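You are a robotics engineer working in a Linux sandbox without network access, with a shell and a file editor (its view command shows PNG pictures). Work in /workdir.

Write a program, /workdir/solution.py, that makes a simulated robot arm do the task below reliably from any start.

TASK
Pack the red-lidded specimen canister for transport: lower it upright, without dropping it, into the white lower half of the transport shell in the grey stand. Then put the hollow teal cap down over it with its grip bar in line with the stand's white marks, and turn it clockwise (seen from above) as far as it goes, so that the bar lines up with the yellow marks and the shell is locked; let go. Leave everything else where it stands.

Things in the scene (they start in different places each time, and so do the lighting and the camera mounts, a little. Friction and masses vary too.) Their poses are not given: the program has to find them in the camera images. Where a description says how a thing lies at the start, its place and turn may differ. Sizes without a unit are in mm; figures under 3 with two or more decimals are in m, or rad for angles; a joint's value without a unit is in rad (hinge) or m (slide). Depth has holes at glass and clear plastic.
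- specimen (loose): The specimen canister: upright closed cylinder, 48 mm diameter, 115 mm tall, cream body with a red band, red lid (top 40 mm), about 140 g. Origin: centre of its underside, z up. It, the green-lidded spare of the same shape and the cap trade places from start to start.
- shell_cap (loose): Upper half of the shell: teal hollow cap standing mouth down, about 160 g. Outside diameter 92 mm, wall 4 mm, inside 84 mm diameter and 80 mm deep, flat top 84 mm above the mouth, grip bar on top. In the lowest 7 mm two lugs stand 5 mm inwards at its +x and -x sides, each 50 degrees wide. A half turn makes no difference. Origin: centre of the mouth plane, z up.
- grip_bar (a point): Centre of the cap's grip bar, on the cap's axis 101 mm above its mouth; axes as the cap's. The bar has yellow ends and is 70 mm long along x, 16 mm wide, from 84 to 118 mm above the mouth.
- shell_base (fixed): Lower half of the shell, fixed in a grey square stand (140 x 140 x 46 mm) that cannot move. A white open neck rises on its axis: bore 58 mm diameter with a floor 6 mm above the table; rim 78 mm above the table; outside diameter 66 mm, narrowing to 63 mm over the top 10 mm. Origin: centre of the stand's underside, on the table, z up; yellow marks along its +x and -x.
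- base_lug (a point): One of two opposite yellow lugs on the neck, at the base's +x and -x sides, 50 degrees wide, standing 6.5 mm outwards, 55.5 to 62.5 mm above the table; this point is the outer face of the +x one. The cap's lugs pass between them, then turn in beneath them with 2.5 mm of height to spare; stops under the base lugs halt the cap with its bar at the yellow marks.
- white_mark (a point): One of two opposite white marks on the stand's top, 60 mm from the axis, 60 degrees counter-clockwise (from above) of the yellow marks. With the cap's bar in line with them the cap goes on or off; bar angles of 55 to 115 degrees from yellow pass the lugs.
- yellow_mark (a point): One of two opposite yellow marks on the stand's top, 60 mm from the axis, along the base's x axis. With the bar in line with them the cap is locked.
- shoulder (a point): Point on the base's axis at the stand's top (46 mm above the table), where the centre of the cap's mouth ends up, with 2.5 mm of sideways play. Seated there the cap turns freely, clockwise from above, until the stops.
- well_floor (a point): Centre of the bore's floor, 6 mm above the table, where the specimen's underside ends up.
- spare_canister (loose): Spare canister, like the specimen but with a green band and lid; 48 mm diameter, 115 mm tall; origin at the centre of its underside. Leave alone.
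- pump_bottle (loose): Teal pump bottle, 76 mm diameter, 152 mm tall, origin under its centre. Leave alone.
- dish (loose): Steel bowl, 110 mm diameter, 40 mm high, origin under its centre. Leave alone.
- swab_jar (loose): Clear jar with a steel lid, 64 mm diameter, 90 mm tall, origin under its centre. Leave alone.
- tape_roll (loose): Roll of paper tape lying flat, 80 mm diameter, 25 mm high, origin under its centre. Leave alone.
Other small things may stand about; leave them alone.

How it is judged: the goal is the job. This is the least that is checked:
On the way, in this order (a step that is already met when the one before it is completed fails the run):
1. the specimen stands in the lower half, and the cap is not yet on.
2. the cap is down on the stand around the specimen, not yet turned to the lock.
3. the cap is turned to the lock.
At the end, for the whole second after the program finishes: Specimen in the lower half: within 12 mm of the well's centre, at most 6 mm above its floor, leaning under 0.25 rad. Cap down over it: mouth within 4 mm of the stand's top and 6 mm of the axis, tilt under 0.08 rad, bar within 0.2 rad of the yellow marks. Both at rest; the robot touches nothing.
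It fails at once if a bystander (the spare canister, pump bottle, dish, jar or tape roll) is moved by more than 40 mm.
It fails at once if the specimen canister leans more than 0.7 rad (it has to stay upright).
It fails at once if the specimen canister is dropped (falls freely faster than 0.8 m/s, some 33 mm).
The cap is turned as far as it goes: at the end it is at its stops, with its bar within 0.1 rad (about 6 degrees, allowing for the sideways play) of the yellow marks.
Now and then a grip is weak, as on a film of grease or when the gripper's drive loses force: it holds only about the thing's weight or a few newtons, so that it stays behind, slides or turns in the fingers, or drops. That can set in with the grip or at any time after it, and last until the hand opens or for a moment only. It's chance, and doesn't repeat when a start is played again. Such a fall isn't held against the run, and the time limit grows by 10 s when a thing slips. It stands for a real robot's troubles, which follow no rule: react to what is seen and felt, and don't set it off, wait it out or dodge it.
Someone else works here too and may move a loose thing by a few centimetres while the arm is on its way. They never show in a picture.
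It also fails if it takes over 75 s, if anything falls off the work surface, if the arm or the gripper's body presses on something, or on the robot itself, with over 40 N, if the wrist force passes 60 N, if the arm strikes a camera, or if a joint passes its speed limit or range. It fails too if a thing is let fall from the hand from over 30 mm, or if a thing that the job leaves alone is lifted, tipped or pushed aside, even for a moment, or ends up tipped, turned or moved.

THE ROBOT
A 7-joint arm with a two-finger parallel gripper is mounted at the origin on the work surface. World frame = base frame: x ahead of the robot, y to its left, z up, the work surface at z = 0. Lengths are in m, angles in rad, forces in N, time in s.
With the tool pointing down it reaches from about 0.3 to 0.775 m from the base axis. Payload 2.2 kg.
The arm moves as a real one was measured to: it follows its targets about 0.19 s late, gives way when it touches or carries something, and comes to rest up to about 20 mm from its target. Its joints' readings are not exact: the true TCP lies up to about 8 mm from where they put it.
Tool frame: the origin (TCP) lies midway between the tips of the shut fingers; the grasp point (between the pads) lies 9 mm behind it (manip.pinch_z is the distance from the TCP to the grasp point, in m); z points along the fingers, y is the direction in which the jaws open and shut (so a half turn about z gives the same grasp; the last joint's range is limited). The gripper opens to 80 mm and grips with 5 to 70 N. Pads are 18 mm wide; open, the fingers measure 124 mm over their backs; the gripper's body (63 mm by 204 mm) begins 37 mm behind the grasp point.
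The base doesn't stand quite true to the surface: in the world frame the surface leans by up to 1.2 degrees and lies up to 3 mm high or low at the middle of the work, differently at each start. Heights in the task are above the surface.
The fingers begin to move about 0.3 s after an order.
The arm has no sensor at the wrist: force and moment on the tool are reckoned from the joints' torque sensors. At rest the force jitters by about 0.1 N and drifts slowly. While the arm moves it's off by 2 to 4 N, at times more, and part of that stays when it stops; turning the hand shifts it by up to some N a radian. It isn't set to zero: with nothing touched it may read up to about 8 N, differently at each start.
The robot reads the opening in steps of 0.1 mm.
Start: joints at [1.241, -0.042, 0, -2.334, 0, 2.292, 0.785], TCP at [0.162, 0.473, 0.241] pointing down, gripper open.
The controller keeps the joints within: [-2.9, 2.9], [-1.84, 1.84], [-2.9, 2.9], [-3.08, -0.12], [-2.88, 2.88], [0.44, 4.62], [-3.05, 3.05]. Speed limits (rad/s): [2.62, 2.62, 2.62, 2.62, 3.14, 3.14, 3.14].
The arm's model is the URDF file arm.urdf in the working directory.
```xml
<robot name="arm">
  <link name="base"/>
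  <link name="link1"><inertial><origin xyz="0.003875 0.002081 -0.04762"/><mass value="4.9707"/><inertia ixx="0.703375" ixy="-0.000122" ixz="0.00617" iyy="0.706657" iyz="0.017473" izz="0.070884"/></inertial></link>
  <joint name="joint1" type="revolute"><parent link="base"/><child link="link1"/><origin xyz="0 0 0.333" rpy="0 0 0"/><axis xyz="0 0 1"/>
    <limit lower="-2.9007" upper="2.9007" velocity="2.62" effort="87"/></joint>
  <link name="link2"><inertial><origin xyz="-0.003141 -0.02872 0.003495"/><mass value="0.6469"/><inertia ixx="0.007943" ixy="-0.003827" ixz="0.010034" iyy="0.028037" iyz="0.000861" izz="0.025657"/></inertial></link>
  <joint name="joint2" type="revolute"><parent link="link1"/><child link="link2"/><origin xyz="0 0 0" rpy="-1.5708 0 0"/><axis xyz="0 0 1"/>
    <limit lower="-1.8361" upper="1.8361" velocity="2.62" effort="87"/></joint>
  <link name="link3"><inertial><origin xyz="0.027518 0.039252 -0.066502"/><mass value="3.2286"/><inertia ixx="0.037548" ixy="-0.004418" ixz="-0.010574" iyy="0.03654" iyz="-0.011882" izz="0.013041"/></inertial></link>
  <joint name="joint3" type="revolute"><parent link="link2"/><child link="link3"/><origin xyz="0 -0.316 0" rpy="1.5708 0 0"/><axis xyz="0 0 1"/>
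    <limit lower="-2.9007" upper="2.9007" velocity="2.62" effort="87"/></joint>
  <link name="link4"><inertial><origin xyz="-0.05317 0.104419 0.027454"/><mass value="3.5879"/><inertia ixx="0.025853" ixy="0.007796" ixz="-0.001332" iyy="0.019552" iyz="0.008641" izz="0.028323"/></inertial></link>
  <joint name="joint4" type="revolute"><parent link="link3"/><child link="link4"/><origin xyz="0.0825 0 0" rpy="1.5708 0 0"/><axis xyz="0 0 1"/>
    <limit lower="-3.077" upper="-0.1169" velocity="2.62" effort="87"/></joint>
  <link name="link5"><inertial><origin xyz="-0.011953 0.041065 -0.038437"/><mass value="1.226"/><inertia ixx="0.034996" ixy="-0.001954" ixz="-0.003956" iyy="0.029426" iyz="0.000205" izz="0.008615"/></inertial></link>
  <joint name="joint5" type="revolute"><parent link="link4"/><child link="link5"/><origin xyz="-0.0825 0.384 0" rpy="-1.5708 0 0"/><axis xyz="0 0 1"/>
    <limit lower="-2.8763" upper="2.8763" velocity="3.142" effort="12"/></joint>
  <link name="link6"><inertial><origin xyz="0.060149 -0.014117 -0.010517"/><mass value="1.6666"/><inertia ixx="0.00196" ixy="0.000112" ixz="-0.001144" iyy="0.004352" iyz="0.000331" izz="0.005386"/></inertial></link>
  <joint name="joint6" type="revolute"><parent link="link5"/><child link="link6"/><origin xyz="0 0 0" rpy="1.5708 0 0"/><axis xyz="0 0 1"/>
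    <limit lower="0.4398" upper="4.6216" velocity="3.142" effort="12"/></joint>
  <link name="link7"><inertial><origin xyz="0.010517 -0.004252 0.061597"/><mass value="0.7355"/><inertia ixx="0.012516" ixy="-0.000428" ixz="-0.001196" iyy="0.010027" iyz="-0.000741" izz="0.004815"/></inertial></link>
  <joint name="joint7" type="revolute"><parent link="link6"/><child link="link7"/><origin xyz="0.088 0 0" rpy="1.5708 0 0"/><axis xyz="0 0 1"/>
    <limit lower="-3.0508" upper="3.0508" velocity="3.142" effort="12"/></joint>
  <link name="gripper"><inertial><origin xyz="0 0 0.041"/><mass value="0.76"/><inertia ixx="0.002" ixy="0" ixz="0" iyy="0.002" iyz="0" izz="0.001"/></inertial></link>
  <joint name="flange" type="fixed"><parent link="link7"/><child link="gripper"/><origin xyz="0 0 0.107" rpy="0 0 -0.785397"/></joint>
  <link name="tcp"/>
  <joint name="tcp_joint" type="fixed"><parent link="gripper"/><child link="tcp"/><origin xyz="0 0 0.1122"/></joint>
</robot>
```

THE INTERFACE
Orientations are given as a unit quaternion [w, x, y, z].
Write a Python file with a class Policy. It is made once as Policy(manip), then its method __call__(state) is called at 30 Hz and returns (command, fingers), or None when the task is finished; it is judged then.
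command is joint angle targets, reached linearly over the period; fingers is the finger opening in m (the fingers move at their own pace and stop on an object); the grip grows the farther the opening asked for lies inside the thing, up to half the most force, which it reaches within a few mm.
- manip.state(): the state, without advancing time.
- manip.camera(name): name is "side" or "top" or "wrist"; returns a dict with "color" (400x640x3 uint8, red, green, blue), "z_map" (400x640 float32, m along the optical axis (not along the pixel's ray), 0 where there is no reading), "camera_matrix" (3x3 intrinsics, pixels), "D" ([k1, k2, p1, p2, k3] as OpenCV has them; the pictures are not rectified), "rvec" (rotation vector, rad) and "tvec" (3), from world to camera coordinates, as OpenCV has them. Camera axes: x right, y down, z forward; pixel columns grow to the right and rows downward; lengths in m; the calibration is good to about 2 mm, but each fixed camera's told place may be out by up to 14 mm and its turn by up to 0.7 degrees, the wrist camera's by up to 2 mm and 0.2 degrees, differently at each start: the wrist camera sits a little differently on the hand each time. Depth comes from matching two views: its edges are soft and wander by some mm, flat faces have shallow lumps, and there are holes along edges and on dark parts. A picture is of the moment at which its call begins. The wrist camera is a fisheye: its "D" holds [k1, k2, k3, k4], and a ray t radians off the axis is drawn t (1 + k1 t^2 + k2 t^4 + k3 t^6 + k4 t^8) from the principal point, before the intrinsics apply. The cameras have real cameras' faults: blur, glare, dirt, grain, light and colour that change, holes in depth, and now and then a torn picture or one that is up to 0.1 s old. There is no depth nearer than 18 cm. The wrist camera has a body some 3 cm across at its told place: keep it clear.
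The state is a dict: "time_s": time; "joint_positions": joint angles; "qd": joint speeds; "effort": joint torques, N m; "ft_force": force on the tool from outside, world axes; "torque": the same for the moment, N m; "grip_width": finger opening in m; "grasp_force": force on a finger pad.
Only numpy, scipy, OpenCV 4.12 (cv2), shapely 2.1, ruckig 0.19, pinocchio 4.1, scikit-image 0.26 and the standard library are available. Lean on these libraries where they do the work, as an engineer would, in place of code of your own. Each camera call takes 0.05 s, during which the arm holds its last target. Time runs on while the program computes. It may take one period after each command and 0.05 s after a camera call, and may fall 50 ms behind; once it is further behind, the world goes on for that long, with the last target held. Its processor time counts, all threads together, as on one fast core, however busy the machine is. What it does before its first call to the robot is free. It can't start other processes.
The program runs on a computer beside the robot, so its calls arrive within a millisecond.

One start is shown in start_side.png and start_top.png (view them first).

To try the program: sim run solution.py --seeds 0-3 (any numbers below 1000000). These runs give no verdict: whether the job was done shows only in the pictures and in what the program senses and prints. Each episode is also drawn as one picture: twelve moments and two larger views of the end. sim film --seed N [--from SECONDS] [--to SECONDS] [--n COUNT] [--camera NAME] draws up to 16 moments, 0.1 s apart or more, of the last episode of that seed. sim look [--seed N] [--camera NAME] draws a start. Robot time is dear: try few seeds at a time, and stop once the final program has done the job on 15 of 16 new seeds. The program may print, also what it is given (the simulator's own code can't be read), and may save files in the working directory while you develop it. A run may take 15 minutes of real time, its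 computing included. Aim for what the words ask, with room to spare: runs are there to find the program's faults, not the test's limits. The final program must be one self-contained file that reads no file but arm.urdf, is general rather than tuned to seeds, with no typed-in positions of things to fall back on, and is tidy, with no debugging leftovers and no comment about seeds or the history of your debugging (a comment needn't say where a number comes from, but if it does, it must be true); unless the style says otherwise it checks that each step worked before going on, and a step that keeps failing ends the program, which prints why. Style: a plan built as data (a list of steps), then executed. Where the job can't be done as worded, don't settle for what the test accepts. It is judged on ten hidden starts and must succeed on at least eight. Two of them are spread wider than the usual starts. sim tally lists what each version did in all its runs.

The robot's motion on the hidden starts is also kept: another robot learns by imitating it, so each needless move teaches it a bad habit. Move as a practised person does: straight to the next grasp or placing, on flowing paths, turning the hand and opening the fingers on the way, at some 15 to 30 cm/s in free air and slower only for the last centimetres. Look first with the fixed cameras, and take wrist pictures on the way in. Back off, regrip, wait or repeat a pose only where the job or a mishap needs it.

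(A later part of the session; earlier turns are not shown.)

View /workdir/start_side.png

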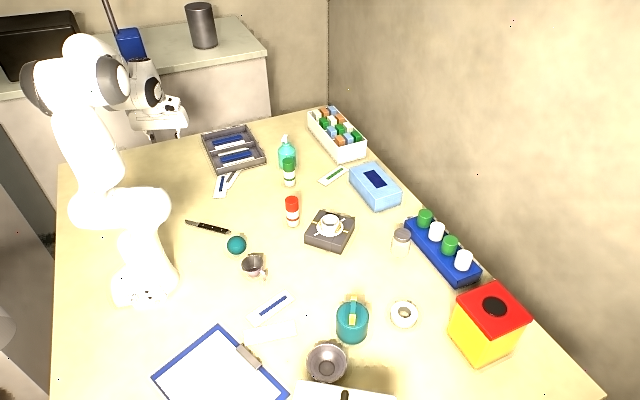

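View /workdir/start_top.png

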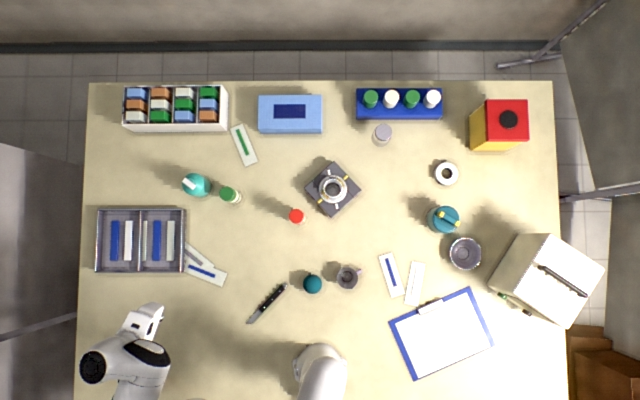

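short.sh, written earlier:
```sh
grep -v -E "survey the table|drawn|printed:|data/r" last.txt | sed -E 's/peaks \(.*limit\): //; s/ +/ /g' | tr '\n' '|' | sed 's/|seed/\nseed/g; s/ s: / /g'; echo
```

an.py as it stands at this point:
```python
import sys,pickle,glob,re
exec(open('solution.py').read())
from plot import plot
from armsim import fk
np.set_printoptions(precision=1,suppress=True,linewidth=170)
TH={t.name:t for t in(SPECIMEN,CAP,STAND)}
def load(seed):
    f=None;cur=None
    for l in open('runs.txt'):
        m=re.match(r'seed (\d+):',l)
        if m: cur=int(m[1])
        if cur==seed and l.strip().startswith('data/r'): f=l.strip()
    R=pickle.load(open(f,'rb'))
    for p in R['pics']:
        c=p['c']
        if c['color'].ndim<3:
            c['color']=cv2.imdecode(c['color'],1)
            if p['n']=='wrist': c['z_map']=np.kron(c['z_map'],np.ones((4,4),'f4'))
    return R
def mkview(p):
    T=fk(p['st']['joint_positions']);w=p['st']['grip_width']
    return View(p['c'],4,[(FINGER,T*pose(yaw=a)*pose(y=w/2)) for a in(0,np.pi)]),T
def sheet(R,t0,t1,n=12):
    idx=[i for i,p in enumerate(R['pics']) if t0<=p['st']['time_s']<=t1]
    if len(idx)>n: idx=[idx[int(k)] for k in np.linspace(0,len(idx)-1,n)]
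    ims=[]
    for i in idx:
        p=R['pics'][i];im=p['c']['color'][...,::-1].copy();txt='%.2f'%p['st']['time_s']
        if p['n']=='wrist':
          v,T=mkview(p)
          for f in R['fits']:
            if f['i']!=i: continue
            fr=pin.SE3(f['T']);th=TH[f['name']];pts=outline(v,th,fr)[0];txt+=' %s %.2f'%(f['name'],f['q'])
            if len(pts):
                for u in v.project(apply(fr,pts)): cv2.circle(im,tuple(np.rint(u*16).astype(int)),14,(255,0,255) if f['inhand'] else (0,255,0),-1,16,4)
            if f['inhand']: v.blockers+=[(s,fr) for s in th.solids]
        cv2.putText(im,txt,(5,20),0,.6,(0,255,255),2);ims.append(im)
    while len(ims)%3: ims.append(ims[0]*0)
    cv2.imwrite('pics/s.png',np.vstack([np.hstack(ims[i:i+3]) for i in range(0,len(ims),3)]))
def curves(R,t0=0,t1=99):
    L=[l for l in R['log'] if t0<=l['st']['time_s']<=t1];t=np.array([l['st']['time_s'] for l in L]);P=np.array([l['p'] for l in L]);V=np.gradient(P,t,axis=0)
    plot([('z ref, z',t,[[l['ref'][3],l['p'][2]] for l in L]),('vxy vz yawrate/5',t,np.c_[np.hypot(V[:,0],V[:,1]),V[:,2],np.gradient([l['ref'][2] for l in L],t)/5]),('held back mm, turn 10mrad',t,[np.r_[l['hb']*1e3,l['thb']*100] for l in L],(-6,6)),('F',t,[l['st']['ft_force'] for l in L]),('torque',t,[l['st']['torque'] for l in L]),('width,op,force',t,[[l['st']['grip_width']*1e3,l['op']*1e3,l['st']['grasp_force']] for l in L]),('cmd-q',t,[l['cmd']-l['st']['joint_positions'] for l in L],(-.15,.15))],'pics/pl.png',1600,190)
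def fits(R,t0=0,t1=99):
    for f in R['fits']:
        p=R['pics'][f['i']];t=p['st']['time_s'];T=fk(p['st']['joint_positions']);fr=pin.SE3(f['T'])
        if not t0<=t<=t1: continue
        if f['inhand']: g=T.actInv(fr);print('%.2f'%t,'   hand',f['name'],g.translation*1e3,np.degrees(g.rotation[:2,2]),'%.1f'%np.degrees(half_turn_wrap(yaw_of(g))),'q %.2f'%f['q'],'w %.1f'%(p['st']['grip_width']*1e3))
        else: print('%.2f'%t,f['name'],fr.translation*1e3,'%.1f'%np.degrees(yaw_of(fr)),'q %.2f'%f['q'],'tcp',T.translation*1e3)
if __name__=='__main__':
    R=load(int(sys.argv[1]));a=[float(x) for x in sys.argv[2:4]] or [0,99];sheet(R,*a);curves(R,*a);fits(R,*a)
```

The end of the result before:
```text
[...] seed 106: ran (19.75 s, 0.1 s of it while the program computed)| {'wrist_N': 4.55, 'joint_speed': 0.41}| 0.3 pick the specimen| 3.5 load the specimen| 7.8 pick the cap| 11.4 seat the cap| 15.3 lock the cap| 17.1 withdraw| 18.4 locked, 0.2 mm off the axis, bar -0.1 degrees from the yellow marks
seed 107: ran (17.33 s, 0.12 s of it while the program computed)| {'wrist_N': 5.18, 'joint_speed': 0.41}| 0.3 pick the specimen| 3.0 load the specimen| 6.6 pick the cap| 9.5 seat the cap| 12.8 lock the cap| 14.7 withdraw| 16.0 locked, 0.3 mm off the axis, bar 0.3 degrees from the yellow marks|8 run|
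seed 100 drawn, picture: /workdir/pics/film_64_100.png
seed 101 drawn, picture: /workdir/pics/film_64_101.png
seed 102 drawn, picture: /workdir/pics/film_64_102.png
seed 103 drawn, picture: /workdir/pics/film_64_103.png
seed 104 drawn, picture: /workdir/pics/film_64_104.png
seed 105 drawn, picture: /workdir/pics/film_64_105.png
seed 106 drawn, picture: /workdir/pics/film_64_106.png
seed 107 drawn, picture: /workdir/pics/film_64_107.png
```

```bash
cd /workdir; sim run solution.py --seeds 108-115 > last.txt; cat last.txt >> final.txt; sh short.sh; sim tally | tail -8; python3 - <<'E'
import cv2,re,numpy as np
F=re.findall(r'picture: (\S+)',open('final.txt').read())
ims=[]
for f in F:
    im=cv2.imread(f)[675:];a=cv2.resize(np.hstack([im[:,130:430],im[:,680:1130]]),None,fx=.66,fy=.66,interpolation=cv2.INTER_AREA);cv2.putText(a,f[-7:-4],(5,290),0,.7,(0,255,255),2);ims.append(a)
cv2.imwrite('pics/s.png',np.vstack([np.hstack(ims[i:i+4]) for i in range(0,16,4)]))
E
```

View /workdir/pics/s.png

```text
seed 108: ran (17.9 s, 0.12 s of it while the program computed)| {'wrist_N': 4.97, 'joint_speed': 0.68}; upsets: ['specimen was moved 27 mm at 1.7 s']| 0.3 pick the specimen| 3.5 load the specimen| 7.0 pick the cap| 10.1 seat the cap| 13.4 lock the cap| 15.3 withdraw| 16.6 locked, 0.4 mm off the axis, bar 0.2 degrees from the yellow marks
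seed 109: ran (20.39 s, 0.14 s of it while the program computed)| {'wrist_N': 5.51, 'joint_speed': 0.64}| 0.3 pick the specimen| 3.5 load the specimen| 3.9 the specimen is sliding in the fingers| 3.9 put it down| 4.6 find the specimen| 4.7 pick the specimen| 6.0 load the specimen| 9.8 pick the cap| 12.6 seat the cap| 16.0 lock the cap| 17.8 withdraw| 19.1 locked, 0.2 mm off the axis, bar 0.3 degrees from the yellow marks
seed 110: ran (19.76 s, 0.12 s of it while the program computed)| {'wrist_N': 4.97, 'joint_speed': 0.41}| 0.3 pick the specimen| 3.5 load the specimen| 7.6 pick the cap| 11.3 seat the cap| 15.3 lock the cap| 17.2 withdraw| 18.5 locked, 0.4 mm off the axis, bar 0.2 degrees from the yellow marks
seed 111: ran (19.78 s, 0.12 s of it while the program computed)| {'wrist_N': 5.64, 'joint_speed': 0.41}| 0.3 pick the specimen| 5.0 load the specimen| 8.6 pick the cap| 11.7 seat the cap| 15.3 lock the cap| 17.2 withdraw| 18.5 locked, 0.2 mm off the axis, bar 0.1 degrees from the yellow marks
seed 112: ran (20.27 s, 0.1 s of it while the program computed)| {'wrist_N': 3.89, 'joint_speed': 0.45}| 0.3 pick the specimen| 3.4 load the specimen| 3.7 the specimen is sliding in the fingers| 3.7 put it down| 4.5 find the specimen| 4.6 pick the specimen| 5.9 load the specimen| 9.8 pick the cap| 12.5 seat the cap| 15.9 lock the cap| 17.7 withdraw| 19.0 locked, 0.4 mm off the axis, bar -0.1 degrees from the yellow marks
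seed 113: ran (19.56 s, 0.11 s of it while the program computed)| {'wrist_N': 5.8, 'joint_speed': 0.41}| 0.3 pick the specimen| 4.9 load the specimen| 8.4 pick the cap| 11.6 seat the cap| 15.1 lock the cap| 17.0 withdraw| 18.3 locked, 0.4 mm off the axis, bar 0.5 degrees from the yellow marks
seed 114: ran (18.44 s, 0.11 s of it while the program computed)| {'wrist_N': 5.2, 'joint_speed': 0.45}| 0.3 pick the specimen| 3.8 load the specimen| 7.6 pick the cap| 10.7 seat the cap| 14.1 lock the cap| 15.9 withdraw| 17.1 locked, 0.6 mm off the axis, bar 0.3 degrees from the yellow marks
seed 115: ran (19.3 s, 0.12 s of it while the program computed)| {'wrist_N': 3.9, 'joint_speed': 0.41}| 0.3 pick the specimen| 4.8 load the specimen| 8.7 pick the cap| 11.4 seat the cap| 14.7 lock the cap| 16.7 withdraw| 18.0 locked, 0.4 mm off the axis, bar 0.5 degrees from the yellow marks|8 run|
version 13, inj_10.py: 1 runs, on seeds 10; peak wrist force 4 N, highest fall 90 mm, largest shift of a thing to be left alone 1 mm
version 14, inj_20.py: 1 runs, on seeds 20; peak wrist force 4 N, highest fall 4 mm, largest shift of a thing to be left alone 0 mm
version 15, inj_21.py: 1 runs, on seeds 21; peak wrist force 16 N, highest fall 6 mm, largest shift of a thing to be left alone 0 mm
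version 16, inj_22.py: 1 runs, on seeds 22; peak wrist force 5 N, highest fall 0 mm, largest shift of a thing to be left alone 0 mm
version 17, inj_23.py: 1 runs, on seeds 23; peak wrist force 16 N, highest fall 0 mm, largest shift of a thing to be left alone 0 mm
version 18, inj_24.py: 1 runs, on seeds 24; peak wrist force 5 N, highest fall 22 mm, largest shift of a thing to be left alone 0 mm
version 19, inj_25.py: 1 runs, on seeds 25; peak wrist force 8 N, highest fall 27 mm, largest shift of a thing to be left alone 0 mm
version 20, solution.py as it stands: 16 runs, on seeds 100-115; peak wrist force 6 N, highest fall 0 mm, largest shift of a thing to be left alone 0 mm
```

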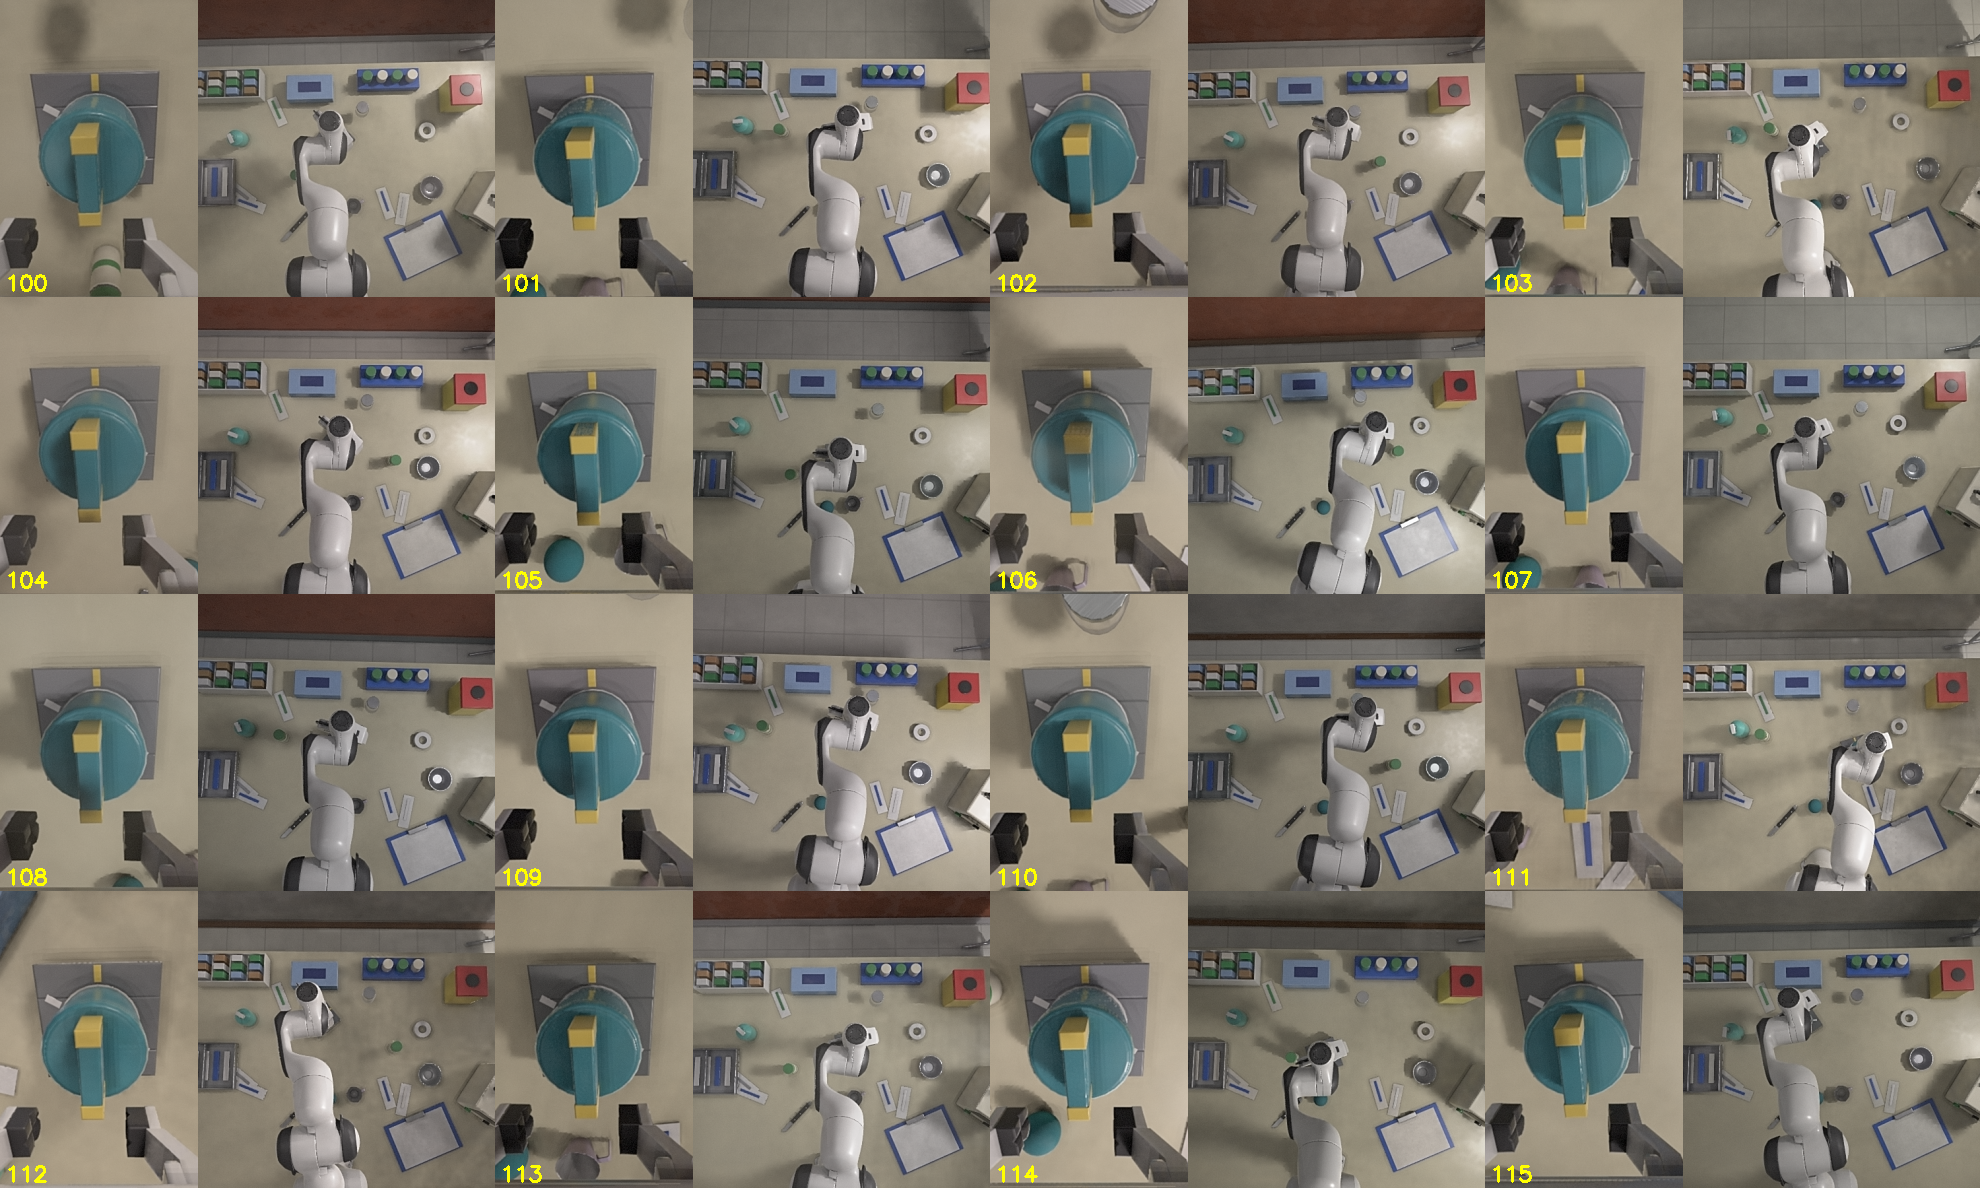

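```bash
cd /workdir; mkdir -p dev; for f in *.py *.sh *.txt; do [ $f = solution.py ] || mv $f dev/; done; rm -rf data __pycache__; sim tally; ls; grep -n -i -E "seed|debug|open\(|pickle" solution.py
```

```text
versions 1-8: 38 runs
version 9, dev.py: 8 runs, on seeds 8,13-19; peak wrist force 6 N, highest fall 0 mm, largest shift of a thing to be left alone 0 mm
version 10, inj_14.py: 1 runs, on seeds 14; peak wrist force 5 N, highest fall 0 mm, largest shift of a thing to be left alone 0 mm
version 11, inj_17.py: 1 runs, on seeds 17; peak wrist force 6 N, highest fall 0 mm, largest shift of a thing to be left alone 0 mm
version 12, inj_19.py: 1 runs, on seeds 19; peak wrist force 4 N, highest fall 0 mm, largest shift of a thing to be left alone 0 mm
version 13, inj_10.py: 1 runs, on seeds 10; peak wrist force 4 N, highest fall 90 mm, largest shift of a thing to be left alone 1 mm
version 14, inj_20.py: 1 runs, on seeds 20; peak wrist force 4 N, highest fall 4 mm, largest shift of a thing to be left alone 0 mm
version 15, inj_21.py: 1 runs, on seeds 21; peak wrist force 16 N, highest fall 6 mm, largest shift of a thing to be left alone 0 mm
version 16, inj_22.py: 1 runs, on seeds 22; peak wrist force 5 N, highest fall 0 mm, largest shift of a thing to be left alone 0 mm
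version 17, inj_23.py: 1 runs, on seeds 23; peak wrist force 16 N, highest fall 0 mm, largest shift of a thing to be left alone 0 mm
version 18, inj_24.py: 1 runs, on seeds 24; peak wrist force 5 N, highest fall 22 mm, largest shift of a thing to be left alone 0 mm
version 19, inj_25.py: 1 runs, on seeds 25; peak wrist force 8 N, highest fall 27 mm, largest shift of a thing to be left alone 0 mm
version 20, solution.py as it stands: 16 runs, on seeds 100-115; peak wrist force 6 N, highest fall 0 mm, largest shift of a thing to be left alone 0 mm
arm.urdf
dev
pics
solution.py
start_side.png
start_top.png
```

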